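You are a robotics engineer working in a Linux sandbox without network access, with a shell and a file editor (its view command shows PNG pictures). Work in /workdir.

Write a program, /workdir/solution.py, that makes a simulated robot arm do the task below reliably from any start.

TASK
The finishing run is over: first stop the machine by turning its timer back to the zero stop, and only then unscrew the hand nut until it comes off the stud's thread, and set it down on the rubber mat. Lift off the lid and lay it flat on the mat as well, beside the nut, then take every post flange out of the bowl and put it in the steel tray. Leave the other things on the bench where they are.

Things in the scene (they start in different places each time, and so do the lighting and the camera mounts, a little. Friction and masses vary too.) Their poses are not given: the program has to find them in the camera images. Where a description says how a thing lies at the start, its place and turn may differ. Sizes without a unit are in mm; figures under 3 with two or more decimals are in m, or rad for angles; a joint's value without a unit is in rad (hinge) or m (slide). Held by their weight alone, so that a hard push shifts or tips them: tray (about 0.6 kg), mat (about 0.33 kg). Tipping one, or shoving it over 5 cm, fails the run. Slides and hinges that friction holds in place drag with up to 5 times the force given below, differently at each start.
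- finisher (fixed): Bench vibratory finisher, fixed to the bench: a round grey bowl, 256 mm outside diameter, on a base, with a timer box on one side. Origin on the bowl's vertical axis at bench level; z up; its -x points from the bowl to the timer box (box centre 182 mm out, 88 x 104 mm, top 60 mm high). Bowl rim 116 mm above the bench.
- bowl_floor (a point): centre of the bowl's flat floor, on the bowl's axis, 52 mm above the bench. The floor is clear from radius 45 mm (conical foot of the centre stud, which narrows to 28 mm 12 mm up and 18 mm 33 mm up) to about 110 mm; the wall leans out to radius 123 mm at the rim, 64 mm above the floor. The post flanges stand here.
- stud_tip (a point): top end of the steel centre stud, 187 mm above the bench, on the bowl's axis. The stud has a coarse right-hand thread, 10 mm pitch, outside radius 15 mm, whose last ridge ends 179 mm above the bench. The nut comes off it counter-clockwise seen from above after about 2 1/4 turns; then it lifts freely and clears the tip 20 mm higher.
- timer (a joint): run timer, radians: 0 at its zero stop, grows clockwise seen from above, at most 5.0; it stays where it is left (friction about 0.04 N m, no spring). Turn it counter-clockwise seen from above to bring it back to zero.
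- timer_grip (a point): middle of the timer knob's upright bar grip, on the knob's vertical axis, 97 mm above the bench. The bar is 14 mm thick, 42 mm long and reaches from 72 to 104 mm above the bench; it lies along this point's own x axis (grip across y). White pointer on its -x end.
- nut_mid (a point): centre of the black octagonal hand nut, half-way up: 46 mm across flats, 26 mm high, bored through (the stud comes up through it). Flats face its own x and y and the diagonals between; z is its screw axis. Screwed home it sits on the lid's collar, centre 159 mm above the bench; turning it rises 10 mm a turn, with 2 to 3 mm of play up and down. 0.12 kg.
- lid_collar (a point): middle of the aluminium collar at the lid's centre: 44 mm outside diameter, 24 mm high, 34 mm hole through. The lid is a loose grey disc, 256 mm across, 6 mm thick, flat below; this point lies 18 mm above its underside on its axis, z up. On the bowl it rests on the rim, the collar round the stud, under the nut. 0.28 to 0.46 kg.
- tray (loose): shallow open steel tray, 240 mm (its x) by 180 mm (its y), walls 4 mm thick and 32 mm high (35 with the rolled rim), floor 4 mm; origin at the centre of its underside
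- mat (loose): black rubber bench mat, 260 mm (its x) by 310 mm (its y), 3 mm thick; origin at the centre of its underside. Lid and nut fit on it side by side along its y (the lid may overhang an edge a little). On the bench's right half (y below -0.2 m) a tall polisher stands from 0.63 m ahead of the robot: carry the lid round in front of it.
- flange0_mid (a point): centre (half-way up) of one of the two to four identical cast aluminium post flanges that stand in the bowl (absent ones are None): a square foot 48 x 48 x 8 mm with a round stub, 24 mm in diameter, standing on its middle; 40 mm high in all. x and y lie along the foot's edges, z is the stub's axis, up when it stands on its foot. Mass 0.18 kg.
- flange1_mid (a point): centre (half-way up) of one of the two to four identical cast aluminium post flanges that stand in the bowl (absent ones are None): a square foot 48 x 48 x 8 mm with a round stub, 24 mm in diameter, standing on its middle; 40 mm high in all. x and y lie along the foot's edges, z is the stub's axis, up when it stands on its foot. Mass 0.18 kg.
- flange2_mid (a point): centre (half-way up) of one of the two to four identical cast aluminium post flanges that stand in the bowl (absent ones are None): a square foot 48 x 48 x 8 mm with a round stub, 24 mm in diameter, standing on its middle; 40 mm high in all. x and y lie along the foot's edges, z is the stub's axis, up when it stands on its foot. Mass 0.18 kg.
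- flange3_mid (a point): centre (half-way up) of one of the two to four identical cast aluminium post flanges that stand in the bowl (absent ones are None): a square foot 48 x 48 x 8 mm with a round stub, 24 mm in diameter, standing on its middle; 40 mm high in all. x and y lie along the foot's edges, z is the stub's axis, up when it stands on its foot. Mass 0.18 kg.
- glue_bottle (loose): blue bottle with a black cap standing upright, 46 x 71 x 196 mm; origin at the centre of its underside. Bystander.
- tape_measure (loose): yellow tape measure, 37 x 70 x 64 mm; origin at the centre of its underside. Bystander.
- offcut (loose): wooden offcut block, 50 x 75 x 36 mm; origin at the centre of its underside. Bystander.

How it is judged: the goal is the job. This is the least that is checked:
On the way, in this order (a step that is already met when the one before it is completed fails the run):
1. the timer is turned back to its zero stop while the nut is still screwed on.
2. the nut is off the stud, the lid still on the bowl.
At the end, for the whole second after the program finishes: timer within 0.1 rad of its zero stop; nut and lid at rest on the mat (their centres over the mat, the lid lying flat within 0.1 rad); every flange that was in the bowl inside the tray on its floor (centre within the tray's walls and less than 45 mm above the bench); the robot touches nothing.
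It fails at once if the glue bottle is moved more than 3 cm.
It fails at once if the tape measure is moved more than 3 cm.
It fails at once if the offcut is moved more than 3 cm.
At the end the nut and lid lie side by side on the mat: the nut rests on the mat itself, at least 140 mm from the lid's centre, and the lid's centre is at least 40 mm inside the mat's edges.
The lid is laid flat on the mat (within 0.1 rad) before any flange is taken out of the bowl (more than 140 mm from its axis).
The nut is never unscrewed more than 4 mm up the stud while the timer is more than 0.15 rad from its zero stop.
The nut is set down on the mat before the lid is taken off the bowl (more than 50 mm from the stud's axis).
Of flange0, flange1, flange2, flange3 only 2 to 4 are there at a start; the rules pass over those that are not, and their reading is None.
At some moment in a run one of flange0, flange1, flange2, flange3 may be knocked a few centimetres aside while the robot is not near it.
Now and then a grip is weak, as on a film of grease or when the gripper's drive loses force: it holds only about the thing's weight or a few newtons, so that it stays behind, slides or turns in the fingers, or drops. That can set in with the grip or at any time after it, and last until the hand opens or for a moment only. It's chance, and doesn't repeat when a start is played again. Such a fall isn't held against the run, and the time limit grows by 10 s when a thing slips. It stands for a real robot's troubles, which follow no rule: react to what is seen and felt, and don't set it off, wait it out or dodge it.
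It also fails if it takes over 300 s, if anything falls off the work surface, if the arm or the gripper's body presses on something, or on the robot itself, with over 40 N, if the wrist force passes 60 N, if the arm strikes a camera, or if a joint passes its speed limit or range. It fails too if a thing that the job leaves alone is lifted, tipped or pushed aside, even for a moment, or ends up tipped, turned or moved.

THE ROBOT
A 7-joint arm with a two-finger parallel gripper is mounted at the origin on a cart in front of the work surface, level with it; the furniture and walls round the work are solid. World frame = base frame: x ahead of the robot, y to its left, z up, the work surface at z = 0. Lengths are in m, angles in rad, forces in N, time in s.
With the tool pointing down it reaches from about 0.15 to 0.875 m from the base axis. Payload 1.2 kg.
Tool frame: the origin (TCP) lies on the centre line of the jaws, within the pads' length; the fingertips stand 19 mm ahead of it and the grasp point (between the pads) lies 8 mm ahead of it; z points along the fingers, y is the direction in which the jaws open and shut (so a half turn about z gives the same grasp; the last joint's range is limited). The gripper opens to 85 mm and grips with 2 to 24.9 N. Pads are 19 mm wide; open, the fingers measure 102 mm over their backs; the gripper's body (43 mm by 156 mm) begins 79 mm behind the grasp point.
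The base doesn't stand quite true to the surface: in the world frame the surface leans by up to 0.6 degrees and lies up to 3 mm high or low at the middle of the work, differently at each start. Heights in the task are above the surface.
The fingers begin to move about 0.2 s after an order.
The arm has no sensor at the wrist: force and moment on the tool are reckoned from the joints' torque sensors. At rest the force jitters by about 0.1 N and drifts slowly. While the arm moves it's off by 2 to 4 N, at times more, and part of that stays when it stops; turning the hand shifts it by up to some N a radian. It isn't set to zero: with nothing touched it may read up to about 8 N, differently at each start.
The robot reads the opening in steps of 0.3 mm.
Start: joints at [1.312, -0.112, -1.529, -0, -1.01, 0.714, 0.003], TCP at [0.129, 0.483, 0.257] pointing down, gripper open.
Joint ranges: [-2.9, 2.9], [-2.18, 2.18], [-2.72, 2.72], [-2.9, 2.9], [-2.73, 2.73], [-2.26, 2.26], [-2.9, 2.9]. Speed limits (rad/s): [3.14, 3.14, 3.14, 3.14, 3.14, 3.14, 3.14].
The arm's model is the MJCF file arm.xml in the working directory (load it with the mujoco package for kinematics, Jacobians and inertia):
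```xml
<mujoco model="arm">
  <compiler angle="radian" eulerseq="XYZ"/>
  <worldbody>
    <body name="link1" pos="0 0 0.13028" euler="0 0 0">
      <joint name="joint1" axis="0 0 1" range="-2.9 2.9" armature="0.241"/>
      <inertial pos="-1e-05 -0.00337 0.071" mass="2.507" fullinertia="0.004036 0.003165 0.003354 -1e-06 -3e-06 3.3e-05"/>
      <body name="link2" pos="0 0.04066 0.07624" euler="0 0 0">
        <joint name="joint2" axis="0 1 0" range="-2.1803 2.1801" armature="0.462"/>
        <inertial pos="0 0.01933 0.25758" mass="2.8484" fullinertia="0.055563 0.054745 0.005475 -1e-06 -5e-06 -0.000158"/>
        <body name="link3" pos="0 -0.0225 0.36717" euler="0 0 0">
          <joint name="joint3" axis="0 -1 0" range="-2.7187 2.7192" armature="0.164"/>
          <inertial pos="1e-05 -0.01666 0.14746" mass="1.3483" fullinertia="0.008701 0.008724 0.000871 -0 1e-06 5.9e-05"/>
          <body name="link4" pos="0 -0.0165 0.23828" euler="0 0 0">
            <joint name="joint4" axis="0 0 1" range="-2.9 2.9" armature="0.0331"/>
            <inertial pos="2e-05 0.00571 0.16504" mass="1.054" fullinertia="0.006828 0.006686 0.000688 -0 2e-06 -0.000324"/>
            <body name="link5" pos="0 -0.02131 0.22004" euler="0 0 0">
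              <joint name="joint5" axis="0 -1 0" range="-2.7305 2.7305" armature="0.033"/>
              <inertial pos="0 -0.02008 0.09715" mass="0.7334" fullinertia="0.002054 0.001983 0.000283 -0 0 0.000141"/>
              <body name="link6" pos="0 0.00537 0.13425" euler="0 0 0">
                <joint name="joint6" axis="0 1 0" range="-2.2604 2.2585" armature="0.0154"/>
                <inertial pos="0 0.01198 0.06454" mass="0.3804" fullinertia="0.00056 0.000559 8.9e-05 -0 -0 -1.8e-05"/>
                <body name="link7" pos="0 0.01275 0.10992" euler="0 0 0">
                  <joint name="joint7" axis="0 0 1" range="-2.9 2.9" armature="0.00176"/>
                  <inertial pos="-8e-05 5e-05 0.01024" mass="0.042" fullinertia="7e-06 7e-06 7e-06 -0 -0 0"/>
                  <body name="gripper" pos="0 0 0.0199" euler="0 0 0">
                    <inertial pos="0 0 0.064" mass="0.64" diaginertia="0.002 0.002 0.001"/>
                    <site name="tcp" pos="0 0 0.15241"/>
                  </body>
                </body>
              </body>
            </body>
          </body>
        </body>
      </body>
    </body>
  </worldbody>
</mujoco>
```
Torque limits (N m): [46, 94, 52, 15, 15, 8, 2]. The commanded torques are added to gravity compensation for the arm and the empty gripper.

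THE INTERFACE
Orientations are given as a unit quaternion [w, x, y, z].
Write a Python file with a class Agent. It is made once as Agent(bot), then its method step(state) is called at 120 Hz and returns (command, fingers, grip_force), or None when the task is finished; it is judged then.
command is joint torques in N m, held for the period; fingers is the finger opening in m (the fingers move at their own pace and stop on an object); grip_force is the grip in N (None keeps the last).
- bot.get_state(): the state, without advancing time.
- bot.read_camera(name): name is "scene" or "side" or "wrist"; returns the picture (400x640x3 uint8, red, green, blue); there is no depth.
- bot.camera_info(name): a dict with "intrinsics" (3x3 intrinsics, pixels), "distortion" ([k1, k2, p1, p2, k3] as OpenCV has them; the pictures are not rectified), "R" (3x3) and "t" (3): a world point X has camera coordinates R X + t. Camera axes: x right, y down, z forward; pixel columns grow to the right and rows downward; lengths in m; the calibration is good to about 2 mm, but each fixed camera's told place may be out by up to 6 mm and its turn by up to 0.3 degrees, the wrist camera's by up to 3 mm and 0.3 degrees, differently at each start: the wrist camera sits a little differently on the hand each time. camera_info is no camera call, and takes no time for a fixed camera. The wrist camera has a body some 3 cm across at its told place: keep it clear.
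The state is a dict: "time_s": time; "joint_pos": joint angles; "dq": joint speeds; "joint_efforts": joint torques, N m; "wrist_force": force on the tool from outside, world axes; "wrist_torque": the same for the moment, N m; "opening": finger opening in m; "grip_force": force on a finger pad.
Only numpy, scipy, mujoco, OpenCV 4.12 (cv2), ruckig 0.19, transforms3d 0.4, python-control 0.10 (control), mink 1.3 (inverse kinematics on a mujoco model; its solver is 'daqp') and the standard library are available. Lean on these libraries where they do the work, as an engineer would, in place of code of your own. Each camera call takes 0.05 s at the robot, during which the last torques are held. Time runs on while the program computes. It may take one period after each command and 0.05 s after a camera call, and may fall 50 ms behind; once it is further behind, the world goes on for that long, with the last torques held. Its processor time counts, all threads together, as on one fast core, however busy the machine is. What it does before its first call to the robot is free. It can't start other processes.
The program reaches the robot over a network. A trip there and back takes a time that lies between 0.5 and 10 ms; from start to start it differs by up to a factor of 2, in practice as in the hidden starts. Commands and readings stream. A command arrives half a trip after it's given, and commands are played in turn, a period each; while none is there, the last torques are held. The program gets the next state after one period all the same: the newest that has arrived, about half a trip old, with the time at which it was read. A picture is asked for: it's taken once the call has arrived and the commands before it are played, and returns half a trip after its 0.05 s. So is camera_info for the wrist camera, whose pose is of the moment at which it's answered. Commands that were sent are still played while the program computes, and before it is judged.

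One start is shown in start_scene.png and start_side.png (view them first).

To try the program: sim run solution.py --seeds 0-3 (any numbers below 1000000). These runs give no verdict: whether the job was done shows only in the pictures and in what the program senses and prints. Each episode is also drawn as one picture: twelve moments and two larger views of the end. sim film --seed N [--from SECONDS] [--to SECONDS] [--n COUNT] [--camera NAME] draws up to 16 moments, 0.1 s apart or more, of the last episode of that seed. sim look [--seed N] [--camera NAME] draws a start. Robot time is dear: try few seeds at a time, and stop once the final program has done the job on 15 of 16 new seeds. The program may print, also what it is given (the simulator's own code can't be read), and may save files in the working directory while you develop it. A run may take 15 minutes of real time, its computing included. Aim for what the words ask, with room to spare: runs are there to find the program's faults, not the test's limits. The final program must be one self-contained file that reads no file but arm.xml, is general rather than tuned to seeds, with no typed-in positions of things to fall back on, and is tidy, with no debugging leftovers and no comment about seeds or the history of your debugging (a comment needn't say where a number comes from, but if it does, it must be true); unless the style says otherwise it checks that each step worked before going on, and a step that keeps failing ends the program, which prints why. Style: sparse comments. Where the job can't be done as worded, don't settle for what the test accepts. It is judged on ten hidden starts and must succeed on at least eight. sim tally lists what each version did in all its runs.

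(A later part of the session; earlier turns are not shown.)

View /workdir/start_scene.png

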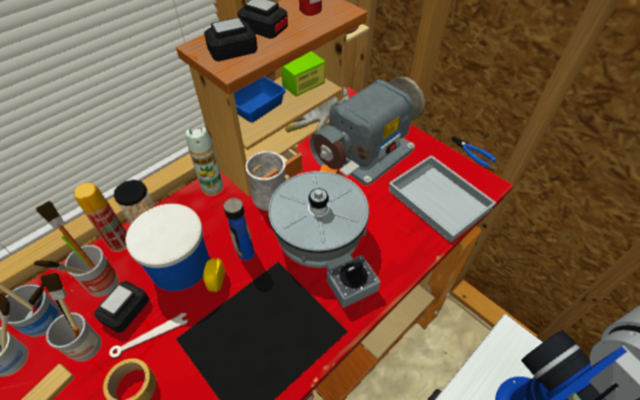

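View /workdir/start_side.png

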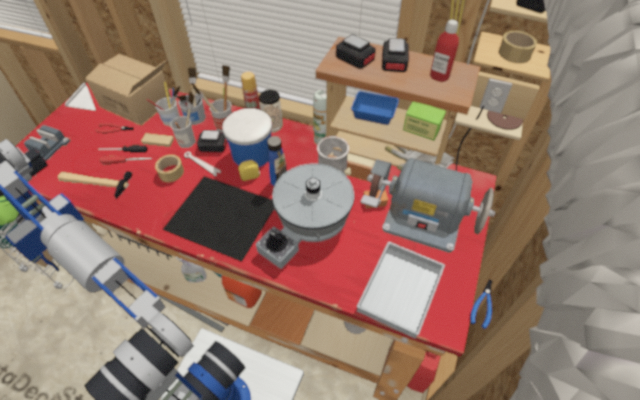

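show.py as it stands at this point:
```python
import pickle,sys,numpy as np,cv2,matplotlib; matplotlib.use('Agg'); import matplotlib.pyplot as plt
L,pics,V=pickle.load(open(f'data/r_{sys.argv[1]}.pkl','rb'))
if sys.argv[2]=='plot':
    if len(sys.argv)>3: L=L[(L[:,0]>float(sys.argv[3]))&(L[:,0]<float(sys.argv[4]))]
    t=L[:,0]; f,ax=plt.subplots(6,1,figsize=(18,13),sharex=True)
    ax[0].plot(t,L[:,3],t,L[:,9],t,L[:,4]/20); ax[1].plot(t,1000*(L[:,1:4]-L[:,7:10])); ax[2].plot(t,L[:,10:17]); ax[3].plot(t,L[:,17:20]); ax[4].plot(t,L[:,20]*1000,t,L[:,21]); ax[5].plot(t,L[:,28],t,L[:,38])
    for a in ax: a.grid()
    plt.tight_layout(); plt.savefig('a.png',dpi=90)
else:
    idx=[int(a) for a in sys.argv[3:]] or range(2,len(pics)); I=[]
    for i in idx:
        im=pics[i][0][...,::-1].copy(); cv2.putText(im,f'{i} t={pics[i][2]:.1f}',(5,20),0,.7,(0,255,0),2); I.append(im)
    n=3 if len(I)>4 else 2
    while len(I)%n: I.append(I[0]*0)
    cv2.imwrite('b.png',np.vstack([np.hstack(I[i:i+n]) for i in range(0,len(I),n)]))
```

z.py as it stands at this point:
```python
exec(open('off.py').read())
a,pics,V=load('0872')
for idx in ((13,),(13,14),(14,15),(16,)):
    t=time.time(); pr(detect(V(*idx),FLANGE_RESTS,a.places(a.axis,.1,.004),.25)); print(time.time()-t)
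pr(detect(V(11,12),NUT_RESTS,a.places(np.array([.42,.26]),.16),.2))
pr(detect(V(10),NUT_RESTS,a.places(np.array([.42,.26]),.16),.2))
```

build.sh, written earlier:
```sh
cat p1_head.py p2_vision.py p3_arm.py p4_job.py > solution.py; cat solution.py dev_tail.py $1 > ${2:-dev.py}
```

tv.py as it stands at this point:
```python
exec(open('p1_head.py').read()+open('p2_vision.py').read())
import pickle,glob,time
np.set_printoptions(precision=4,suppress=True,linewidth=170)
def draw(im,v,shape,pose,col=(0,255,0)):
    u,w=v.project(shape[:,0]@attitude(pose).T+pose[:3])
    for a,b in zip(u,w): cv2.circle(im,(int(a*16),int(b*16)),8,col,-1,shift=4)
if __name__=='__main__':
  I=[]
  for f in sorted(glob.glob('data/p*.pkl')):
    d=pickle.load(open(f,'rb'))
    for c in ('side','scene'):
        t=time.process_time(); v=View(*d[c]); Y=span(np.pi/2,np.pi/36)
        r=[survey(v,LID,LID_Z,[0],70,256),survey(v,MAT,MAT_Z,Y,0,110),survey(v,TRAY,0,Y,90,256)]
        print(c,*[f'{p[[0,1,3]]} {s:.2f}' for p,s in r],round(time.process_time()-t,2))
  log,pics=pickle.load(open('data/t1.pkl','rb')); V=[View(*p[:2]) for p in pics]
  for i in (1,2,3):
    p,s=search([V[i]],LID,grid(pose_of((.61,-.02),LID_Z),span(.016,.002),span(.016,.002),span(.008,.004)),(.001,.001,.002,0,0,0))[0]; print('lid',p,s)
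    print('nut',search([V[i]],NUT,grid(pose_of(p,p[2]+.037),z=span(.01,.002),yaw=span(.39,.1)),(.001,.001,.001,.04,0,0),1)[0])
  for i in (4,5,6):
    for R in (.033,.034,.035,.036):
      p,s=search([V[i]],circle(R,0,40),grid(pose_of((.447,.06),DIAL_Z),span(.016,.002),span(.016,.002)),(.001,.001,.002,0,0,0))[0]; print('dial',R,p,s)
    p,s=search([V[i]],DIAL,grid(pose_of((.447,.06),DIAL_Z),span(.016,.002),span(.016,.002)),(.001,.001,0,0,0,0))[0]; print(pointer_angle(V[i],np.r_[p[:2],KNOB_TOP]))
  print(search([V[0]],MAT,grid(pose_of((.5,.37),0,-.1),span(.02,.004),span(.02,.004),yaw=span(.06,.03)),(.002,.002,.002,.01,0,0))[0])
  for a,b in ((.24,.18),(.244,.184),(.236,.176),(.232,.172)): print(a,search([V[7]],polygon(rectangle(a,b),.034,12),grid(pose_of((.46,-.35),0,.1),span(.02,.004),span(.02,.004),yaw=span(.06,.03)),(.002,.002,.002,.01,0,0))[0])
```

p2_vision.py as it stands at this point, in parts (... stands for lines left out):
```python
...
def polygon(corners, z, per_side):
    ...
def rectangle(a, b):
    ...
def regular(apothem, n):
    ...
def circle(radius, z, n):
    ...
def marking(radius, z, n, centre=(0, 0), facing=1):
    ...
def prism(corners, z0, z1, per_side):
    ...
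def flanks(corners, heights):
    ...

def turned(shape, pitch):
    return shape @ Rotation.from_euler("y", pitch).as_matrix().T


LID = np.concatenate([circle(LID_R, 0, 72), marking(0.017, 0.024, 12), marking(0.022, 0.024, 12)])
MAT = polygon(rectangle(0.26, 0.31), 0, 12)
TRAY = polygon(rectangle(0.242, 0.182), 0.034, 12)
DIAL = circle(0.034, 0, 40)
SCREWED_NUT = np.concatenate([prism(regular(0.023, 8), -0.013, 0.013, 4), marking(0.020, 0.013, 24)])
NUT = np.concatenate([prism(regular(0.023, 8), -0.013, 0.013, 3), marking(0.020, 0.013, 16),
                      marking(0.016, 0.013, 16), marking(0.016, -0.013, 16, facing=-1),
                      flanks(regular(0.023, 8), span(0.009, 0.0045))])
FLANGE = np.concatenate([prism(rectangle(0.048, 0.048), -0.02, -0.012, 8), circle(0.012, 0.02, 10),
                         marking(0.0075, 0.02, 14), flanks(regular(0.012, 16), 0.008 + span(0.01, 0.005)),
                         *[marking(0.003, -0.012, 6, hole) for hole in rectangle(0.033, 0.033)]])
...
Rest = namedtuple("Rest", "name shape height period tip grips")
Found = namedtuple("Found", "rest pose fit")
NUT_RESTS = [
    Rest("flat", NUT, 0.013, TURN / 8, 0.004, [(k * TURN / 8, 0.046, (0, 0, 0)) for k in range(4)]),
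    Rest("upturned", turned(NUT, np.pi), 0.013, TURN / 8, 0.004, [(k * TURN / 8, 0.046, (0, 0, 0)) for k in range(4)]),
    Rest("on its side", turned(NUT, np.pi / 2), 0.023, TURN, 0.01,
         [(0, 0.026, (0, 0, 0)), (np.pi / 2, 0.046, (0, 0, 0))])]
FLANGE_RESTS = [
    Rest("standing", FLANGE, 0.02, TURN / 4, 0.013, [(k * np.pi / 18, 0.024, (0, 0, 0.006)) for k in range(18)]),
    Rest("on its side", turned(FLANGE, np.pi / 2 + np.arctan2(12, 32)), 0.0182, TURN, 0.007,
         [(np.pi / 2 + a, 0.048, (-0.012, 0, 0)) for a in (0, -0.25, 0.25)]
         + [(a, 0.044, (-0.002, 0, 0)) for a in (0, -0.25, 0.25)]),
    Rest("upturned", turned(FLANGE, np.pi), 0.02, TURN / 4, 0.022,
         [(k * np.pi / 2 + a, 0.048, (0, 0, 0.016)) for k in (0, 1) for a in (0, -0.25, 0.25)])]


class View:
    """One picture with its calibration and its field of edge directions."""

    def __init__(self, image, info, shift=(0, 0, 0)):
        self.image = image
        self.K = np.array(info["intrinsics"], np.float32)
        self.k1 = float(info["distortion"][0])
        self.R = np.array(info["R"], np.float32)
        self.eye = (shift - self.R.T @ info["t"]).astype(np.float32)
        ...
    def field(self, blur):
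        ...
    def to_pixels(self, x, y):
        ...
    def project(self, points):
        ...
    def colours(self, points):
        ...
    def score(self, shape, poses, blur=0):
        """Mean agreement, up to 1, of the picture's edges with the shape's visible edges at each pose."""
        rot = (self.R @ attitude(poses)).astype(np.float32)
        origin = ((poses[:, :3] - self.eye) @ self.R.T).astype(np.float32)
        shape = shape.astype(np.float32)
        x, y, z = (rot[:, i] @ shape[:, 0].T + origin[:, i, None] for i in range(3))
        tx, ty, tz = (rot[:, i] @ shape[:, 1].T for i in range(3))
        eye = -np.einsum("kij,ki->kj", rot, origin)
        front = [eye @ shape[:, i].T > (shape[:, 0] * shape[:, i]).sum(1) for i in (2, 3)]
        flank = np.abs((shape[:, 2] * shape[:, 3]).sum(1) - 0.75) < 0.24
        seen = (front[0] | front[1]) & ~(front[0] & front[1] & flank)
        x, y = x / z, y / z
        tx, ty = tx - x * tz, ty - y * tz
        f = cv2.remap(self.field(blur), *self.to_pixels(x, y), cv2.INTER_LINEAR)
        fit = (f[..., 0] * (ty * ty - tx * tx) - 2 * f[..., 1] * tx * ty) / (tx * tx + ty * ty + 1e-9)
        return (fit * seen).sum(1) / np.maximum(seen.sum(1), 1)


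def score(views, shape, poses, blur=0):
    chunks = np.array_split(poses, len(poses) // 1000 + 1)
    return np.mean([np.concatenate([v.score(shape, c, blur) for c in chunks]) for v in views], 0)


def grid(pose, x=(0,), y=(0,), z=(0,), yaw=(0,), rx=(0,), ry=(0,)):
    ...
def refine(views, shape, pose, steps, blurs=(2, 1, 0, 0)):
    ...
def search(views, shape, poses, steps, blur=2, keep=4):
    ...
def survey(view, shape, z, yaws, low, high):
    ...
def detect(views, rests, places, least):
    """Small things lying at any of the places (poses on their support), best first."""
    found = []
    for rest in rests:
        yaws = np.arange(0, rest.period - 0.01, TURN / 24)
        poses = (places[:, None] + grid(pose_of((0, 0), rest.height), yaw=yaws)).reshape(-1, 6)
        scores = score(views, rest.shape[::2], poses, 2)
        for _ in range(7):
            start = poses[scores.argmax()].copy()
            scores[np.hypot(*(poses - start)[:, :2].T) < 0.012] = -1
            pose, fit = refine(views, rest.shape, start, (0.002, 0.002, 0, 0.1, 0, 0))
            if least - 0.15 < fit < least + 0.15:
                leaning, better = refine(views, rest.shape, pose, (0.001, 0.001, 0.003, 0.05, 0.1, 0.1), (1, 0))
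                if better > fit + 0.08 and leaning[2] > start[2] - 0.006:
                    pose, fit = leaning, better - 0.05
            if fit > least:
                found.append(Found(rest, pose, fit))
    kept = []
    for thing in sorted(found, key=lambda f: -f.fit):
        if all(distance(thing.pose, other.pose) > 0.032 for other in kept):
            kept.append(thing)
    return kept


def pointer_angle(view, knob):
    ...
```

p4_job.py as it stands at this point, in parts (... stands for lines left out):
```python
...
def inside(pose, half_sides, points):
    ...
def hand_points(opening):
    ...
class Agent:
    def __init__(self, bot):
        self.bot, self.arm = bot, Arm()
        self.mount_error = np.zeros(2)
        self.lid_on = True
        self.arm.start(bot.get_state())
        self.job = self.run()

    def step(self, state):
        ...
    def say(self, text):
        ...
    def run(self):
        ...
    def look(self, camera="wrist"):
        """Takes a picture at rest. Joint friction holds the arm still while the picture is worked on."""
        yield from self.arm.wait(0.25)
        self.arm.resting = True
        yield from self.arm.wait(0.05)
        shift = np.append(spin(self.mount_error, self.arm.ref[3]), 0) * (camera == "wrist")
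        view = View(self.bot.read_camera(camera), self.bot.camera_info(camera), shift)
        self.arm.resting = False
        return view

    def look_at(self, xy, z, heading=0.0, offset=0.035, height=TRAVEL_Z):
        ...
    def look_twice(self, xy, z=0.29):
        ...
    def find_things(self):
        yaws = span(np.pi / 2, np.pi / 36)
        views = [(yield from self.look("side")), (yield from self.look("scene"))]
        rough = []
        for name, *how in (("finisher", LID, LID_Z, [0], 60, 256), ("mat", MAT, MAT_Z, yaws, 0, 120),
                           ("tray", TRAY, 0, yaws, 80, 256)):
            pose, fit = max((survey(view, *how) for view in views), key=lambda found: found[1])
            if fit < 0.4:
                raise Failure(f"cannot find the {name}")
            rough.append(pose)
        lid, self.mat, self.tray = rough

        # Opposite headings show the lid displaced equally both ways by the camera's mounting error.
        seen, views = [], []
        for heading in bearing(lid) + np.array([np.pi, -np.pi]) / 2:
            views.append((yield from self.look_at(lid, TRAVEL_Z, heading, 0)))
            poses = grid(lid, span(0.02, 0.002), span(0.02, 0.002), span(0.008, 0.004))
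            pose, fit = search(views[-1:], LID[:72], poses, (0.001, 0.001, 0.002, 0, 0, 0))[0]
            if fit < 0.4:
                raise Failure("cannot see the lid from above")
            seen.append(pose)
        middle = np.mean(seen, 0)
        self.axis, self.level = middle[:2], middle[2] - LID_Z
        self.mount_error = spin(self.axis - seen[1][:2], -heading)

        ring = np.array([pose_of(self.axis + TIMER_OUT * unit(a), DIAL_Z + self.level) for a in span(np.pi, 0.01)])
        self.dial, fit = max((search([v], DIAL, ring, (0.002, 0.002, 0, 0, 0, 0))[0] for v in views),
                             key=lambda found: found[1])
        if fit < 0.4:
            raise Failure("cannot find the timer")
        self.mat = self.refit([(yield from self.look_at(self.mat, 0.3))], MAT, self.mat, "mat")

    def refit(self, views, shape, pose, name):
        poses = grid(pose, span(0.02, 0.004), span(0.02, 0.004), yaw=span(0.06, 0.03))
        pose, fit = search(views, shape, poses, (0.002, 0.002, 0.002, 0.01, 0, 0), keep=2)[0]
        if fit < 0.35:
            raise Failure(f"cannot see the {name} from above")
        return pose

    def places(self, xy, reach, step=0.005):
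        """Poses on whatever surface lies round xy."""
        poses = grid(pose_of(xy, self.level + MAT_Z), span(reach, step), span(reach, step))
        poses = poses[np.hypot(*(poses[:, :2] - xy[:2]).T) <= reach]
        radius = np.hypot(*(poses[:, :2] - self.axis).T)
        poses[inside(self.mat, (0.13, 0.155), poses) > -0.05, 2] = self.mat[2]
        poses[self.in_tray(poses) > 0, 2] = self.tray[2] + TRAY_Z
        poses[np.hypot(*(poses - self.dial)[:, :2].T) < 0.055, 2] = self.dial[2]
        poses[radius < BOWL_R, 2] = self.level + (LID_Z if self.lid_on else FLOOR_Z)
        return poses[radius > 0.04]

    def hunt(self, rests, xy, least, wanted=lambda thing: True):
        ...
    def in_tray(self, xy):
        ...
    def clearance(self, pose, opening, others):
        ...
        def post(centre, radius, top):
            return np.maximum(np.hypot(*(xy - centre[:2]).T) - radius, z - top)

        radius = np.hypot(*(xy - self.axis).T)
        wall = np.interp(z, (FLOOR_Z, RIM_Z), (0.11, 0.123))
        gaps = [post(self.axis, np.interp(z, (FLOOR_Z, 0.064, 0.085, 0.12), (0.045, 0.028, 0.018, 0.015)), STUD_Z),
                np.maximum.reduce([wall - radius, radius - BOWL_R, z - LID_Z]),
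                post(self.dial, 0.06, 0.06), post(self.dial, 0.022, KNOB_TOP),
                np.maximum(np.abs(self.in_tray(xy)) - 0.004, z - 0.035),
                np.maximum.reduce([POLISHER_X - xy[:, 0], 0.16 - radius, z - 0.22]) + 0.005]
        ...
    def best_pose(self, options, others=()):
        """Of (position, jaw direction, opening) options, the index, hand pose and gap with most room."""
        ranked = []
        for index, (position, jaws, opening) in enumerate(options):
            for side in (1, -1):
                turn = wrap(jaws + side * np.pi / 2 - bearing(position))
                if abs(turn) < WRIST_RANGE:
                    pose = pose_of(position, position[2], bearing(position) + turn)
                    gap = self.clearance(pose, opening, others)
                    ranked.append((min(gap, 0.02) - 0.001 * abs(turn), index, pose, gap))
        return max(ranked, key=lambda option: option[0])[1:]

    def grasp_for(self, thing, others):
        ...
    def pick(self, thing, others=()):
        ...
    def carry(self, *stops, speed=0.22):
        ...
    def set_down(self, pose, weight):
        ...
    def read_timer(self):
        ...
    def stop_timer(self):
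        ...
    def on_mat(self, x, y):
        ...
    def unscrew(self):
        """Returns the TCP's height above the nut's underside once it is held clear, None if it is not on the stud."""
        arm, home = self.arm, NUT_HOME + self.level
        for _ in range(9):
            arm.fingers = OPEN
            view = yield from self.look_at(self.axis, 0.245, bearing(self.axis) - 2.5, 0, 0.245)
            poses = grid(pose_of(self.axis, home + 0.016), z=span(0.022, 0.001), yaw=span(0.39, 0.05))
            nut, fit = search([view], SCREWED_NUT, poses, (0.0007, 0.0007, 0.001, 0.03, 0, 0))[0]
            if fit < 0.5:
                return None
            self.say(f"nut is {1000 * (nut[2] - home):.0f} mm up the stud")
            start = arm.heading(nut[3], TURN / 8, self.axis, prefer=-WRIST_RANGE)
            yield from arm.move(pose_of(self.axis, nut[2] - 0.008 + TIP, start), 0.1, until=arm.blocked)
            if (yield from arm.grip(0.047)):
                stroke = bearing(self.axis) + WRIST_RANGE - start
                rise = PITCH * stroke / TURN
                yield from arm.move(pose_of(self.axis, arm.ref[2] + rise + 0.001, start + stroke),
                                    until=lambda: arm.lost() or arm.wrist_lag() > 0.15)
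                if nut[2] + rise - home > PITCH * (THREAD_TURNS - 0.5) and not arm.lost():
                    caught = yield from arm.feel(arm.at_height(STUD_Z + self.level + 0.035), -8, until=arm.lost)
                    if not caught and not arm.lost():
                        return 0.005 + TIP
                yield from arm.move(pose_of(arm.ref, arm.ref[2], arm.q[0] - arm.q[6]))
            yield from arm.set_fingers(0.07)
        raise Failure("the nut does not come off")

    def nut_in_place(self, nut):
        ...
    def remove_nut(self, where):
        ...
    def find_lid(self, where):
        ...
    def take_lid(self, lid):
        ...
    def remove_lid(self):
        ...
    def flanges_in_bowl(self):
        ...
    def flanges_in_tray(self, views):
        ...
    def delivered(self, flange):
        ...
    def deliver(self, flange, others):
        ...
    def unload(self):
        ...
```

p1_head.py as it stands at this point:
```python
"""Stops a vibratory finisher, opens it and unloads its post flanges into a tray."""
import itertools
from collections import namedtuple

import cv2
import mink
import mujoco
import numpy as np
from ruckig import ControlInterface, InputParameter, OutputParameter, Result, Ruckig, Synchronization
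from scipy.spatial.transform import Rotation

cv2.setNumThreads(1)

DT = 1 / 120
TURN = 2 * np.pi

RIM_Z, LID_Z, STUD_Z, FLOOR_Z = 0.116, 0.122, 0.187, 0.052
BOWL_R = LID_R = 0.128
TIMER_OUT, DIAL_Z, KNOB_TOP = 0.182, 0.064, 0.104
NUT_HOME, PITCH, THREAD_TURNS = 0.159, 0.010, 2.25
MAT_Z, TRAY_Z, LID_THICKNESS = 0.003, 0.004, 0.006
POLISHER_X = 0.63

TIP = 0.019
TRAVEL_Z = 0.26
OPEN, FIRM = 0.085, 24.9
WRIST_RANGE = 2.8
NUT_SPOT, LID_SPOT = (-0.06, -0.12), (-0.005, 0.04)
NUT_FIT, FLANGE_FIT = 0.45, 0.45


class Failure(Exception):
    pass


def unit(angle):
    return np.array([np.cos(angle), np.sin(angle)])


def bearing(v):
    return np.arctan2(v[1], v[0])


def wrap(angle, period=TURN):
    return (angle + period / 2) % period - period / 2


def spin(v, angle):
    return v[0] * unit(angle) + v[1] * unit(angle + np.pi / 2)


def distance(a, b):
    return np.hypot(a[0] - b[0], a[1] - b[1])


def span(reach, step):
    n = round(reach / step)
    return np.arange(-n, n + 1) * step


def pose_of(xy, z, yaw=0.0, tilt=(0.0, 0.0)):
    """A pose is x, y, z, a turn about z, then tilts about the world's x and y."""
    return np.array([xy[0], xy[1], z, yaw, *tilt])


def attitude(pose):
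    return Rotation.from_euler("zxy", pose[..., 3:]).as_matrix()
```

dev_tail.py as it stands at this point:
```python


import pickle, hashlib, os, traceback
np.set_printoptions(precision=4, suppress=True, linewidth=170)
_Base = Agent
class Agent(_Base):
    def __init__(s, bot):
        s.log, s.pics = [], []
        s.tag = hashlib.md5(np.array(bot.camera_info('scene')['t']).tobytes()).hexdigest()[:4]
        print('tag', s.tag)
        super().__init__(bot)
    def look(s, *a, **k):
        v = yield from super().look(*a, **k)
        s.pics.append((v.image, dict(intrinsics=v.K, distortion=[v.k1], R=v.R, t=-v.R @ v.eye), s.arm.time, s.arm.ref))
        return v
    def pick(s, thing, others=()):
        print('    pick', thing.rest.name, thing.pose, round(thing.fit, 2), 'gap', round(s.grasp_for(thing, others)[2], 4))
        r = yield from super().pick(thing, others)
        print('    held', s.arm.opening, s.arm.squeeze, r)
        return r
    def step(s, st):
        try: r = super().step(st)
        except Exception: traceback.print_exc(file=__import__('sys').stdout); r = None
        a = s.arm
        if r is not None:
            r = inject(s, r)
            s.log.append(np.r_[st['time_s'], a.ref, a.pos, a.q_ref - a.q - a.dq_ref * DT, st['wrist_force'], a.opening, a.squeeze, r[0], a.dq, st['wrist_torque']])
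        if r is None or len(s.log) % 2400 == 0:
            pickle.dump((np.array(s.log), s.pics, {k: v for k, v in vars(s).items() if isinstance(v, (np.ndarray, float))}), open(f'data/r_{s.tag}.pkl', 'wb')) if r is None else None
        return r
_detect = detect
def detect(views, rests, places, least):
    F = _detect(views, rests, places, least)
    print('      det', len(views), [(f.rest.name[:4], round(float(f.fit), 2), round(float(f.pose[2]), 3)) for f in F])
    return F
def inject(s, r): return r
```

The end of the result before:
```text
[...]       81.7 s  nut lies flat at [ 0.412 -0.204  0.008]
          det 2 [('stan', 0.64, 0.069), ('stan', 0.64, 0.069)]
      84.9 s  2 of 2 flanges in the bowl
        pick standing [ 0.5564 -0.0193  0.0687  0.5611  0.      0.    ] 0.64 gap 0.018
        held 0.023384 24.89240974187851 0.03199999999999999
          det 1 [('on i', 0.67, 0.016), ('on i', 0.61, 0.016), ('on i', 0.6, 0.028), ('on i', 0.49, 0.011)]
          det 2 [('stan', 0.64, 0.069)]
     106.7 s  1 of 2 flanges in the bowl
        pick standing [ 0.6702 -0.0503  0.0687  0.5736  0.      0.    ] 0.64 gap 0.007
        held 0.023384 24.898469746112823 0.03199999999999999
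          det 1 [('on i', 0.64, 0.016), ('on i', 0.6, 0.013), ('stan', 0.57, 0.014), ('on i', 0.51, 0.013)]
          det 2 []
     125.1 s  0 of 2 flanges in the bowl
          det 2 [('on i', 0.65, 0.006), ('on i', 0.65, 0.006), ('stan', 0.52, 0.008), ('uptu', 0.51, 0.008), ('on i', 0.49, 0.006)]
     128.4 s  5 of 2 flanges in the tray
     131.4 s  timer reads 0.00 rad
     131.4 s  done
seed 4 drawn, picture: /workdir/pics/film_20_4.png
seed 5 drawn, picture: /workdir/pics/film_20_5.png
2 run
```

```bash
cd /workdir; python show.py 09bb plot; python show.py 09bb pics 10 11 16 17 18 19 20 21 24 25 26 27 28 29 30
```

View /workdir/a.png

View /workdir/b.png

View /workdir/pics/film_20_4.png

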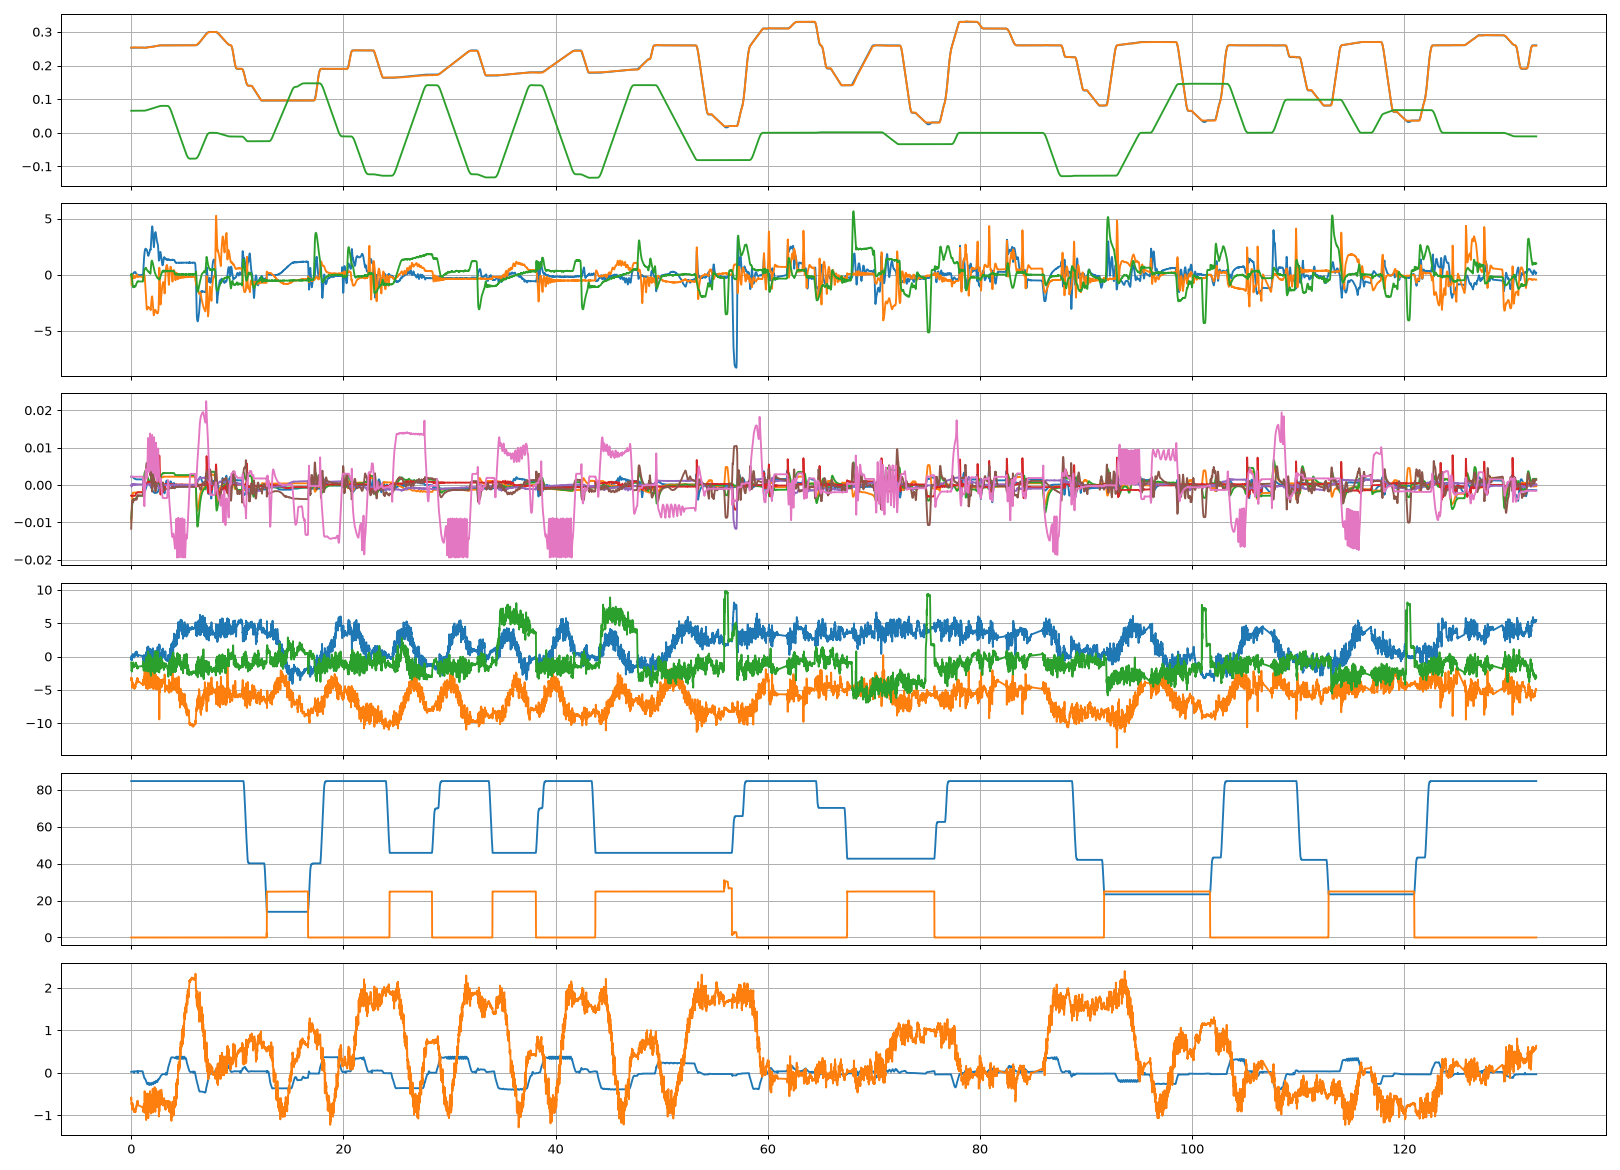

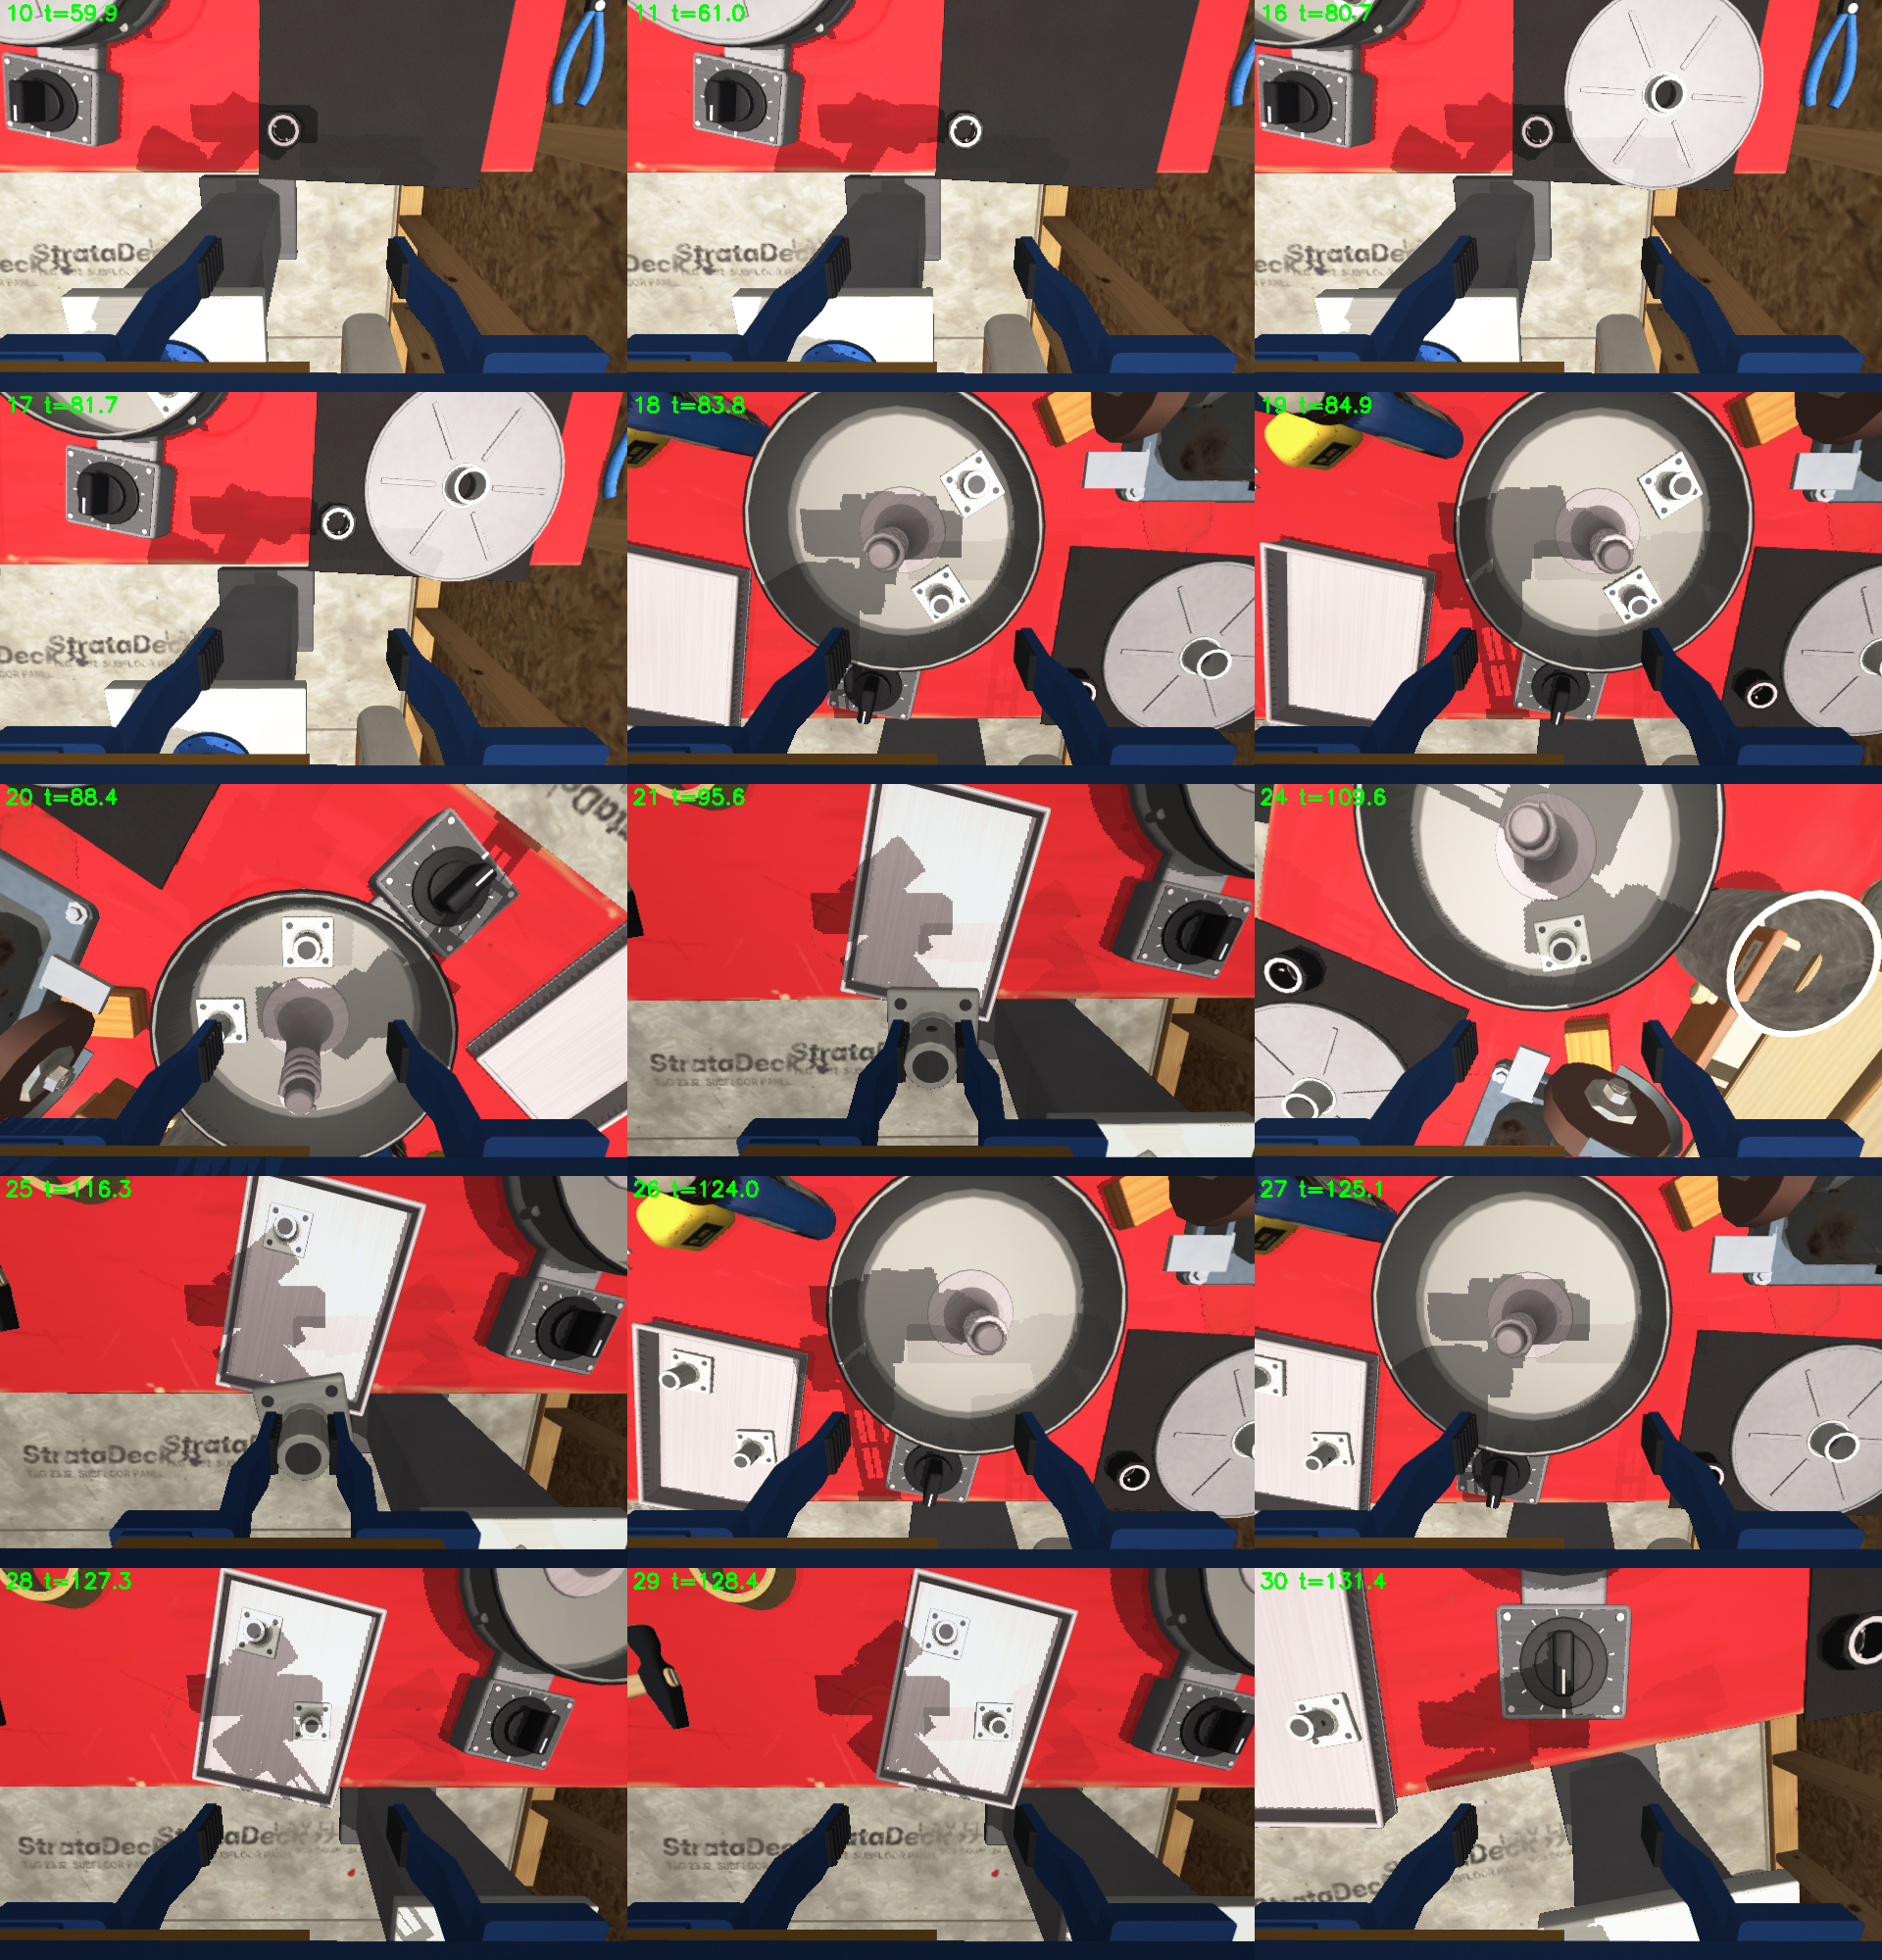

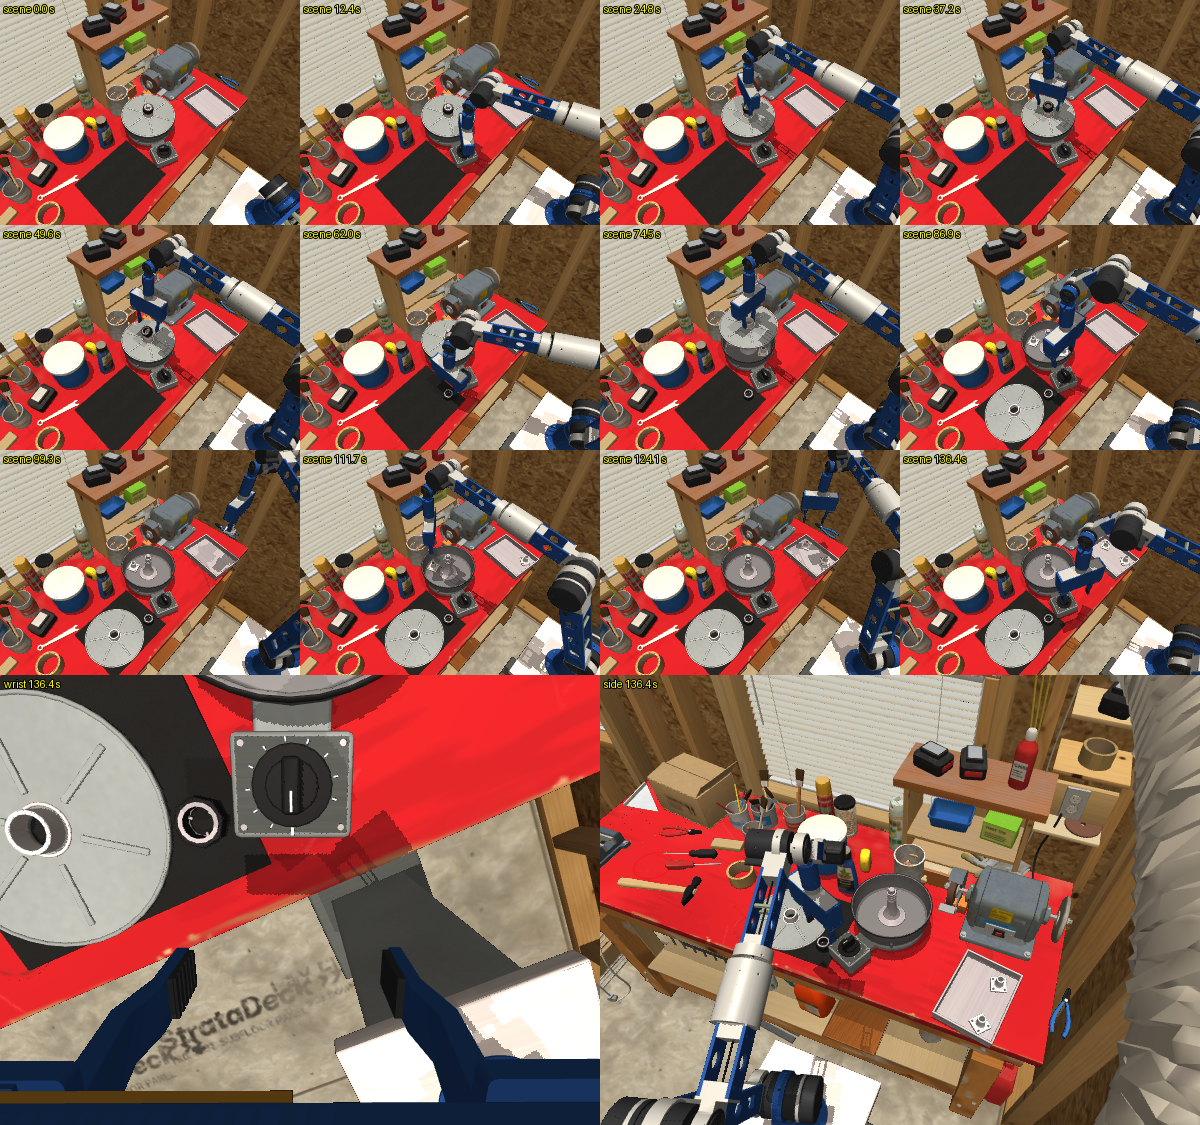

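```bash
cd /workdir; python - <<'E'
s=open('p2_vision.py').read()
a=s.index("        fit = (f[..., 0]"); b=s.index("def score(views")
s=s[:a]+'''        norm = seen / (tx * tx + ty * ty + 1e-9)
        cos, sin = (ty * ty - tx * tx) * norm, -2 * tx * ty * norm
        fit = f[..., 0] * cos + f[..., 1] * sin
        shown, wanted = (np.stack([w.sum(1), (w * cos).sum(1), (w * sin).sum(1)], 1) @ DIRECTIONS
                         for w in (fit, seen))
        return (shown / (wanted + 1e-6)).min(1)


'''+s[b:]
s=s.replace('''"""Mean agreement, up to 1, of the picture's edges with the shape's visible edges at each pose."""''','''"""Agreement, up to 1, of the picture with the shape's visible edges, in their worst direction."""''')
s=s.replace("\n\nclass View","\nDIRECTIONS = np.vstack([np.ones(8), unit(np.arange(8) * TURN / 8)])\n\n\nclass View")
a=s.index("            pose, fit = refine(views, rest.shape, start"); b=s.index("    kept = []")
s=s[:a]+'''            pose, fit = refine(views, rest.shape, start, (0.002, 0.002, 0.002, 0.1, 0, 0))
            if least - 0.12 < fit < least + 0.1:
                leaning, better = refine(views, rest.shape, pose, (0.001, 0.001, 0.002, 0.05, 0.1, 0.1), (1, 0))
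                if better > fit + 0.08:
                    pose, fit = leaning, better - 0.05
            if fit > least and pose[2] > start[2] - 0.01:
                if pose[2] < start[2] + 0.006:
                    pose[2] = start[2]
                found.append(Found(rest, pose, fit))
'''+s[b:]
s=s.replace("rectangle(0.242, 0.182)","rectangle(0.24, 0.18)")
open('p2_vision.py','w').write(s)

s=open('p4_job.py').read()
s=s.replace("self.mount_error = np.zeros(2)","self.mount_error = np.zeros(3)")
s=s.replace("np.append(spin(self.mount_error, self.arm.ref[3]), 0) *","attitude(self.arm.ref) @ self.mount_error *")
s=s.replace("self.mount_error = spin(self.axis - seen[1][:2], -heading)","self.mount_error[:2] = spin(self.axis - seen[1][:2], -heading)")
s=s.replace('''        self.mat = self.refit([(yield from self.look_at(self.mat, 0.3))], MAT, self.mat, "mat")
''','''        yield from self.touch_stud()
        self.mat = self.refit([(yield from self.look_at(self.mat, 0.3))], MAT, self.mat, "mat", 0.002)

    def touch_stud(self):
        """Ties the heights that the camera gives to those that the fingertips feel."""
        arm, expected = self.arm, STUD_Z + self.level + TIP
        arm.fingers = 0
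        yield from arm.move(pose_of(self.axis, expected + 0.014, 0))
        if not (yield from arm.feel(arm.at_height(expected - 0.015), 4, 0.015)):
            raise Failure("the stud is not where it was seen")
        self.mount_error[2] = arm.pos[2] - expected
        self.level += self.mount_error[2]
        self.dial[2] = DIAL_Z + self.level
        self.tray[2] = self.level
        yield from arm.move(arm.at_height(TRAVEL_Z), blend=0.02)
        arm.fingers = OPEN
''')
s=s.replace("def refit(self, views, shape, pose, name):","def refit(self, views, shape, pose, name, z_step=0):").replace("(0.002, 0.002, 0.002, 0.01, 0, 0), keep=2","(0.002, 0.002, z_step, 0.01, 0, 0), keep=2")
s=s.replace("        return poses[radius > 0.04]\n","""        collar = np.hypot(*(poses[:, :2] - (self.axis if self.lid_on else self.on_mat(*LID_SPOT))).T)
        return poses[(radius > 0.04) & (collar > 0.045)]
""")
s=s.replace("ranked.append((min(gap, 0.02) - 0.001 * abs(turn), index, pose, gap))","effort = abs(turn) + abs(pose[3] - self.arm.ref[3])\n                    ranked.append((min(gap, 0.014) - 0.001 * effort, index, pose, gap))")
s=s.replace("0.16 - radius, z - 0.22]) + 0.005]","0.16 - radius, z - 0.2]) + 0.005]")
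s=s.replace("nut[2] - 0.008 + TIP","nut[2] - 0.006 + TIP").replace("return 0.005 + TIP","return 0.006 + TIP")
open('p4_job.py','w').write(s)
s=open('p1_head.py').read().replace("NUT_FIT, FLANGE_FIT = 0.45, 0.45","NUT_FIT, FLANGE_FIT = 0.38, 0.38"); open('p1_head.py','w').write(s)
s=open('dev_tail.py').read()
s=s.replace("    def step(s, st):","""    def touch_stud(s):
        yield from super().touch_stud()
        print('    level', s.level, s.mount_error)
    def step(s, st):""",1)
open('dev_tail.py','w').write(s)
E
sh build.sh; cat > z.py <<'E'
exec(open('off.py').read())
for tag,o in (('09bb',0),('8daa',1)):
  a,pics,V=load(tag); a.tray[2]=a.level
  for idx in ((10,11),(16,17)): print('nut'); pr(detect(V(*[i+o for i in idx]),NUT_RESTS,a.places(a.on_mat(*NUT_SPOT),.16),.28))
  for idx in ((18,19),(26,27)): print('bowl'); pr(detect(V(*[i+o for i in idx]),FLANGE_RESTS,a.places(a.axis,.1,.004),.28))
  P=a.places(a.tray,.15); P=P[a.in_tray(P)>.01]
  for idx in ((21,),(25,),(28,29)): print('tray'); pr(detect(V(*[i+o for i in idx]),FLANGE_RESTS,P,.28))
E
python z.py
```

```text
nut
   flat [ 0.4118 -0.204   0.0082  0.7611  0.      0.    ] 0.7
   on its side [ 0.3796 -0.153   0.026   1.5208  0.      0.    ] 0.37
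   on its side [ 0.3328 -0.1945  0.0245  0.0125  0.      0.2   ] 0.35
   upturned [ 0.3178 -0.337   0.0082  0.3111 -0.3     0.2   ] 0.3
nut
   flat [ 0.4126 -0.2043  0.0082 -0.025   0.      0.    ] 0.73
   on its side [ 0.3823 -0.1525  0.0275  1.5708  0.      0.    ] 0.36
bowl
   standing [ 0.5547 -0.0205  0.0687  0.5736  0.      0.    ] 0.61
   standing [ 0.6699 -0.0505  0.0687  0.5736  0.      0.    ] 0.6
bowl
tray
   on its side [0.3533 0.2844 0.0189 1.5083 0.     0.    ] 0.48
   on its side [0.387  0.2854 0.0189 1.5583 0.25   0.    ] 0.42
   on its side [0.3883 0.4294 0.0189 0.075  0.     0.    ] 0.41
   on its side [0.5528 0.2361 0.0189 1.2597 0.1    0.05  ] 0.4
tray
   standing [0.55   0.3589 0.0207 1.334  0.     0.    ] 0.56
   on its side [ 0.3945  0.4264  0.0189  4.4131 -0.15    0.1   ] 0.42
   on its side [0.5538 0.2359 0.0189 1.2222 0.1    0.05  ] 0.39
   on its side [0.3503 0.3014 0.0189 6.1214 0.2    0.    ] 0.36
tray
   standing [0.5493 0.3579 0.0207 1.3215 0.     0.    ] 0.55
   standing [ 0.4445  0.2941  0.0207 -0.0375  0.      0.    ] 0.48
   on its side [0.3868 0.4286 0.0189 0.1125 0.     0.    ] 0.4
   on its side [0.3545 0.2796 0.0189 5.8221 0.     0.    ] 0.34
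nut
   flat [0.4699 0.1729 0.0142 0.7743 0.     0.    ] 0.69
   upturned [0.4734 0.0834 0.0888 0.025  0.     0.    ] 0.34
nut
   flat [0.4712 0.1686 0.0142 0.7861 0.     0.    ] 0.68
   upturned [0.4734 0.0836 0.0908 0.0743 0.     0.    ] 0.34
bowl
   standing [ 0.5543 -0.0265  0.0715  0.5986  0.      0.    ] 0.62
   standing [0.7053 0.0288 0.0715 0.3736 0.     0.    ] 0.58
bowl
tray
   on its side [ 0.3845 -0.237   0.0217  0.      0.      0.    ] 0.51
   upturned [ 0.5655 -0.2925  0.0235  1.409   0.15   -0.15  ] 0.39
   on its side [ 0.365  -0.3658  0.0217  6.3589 -0.05    0.    ] 0.36
   upturned [ 0.548  -0.3988  0.037   1.409  -0.1    -0.2   ] 0.3
tray
   standing [ 0.3938 -0.3608  0.0235  0.7979  0.      0.    ] 0.55
   on its side [ 0.386  -0.234   0.0217 -0.025   0.      0.    ] 0.51
   on its side [ 0.5622 -0.4195  0.0217  1.3222  0.15    0.05  ] 0.39
tray
   standing [ 0.3923 -0.362   0.0235  0.8104  0.      0.    ] 0.53
   standing [ 0.536  -0.3833  0.0235  0.2618  0.      0.    ] 0.52
   on its side [ 0.3863 -0.2363  0.0217 -0.0125  0.      0.    ] 0.45
```

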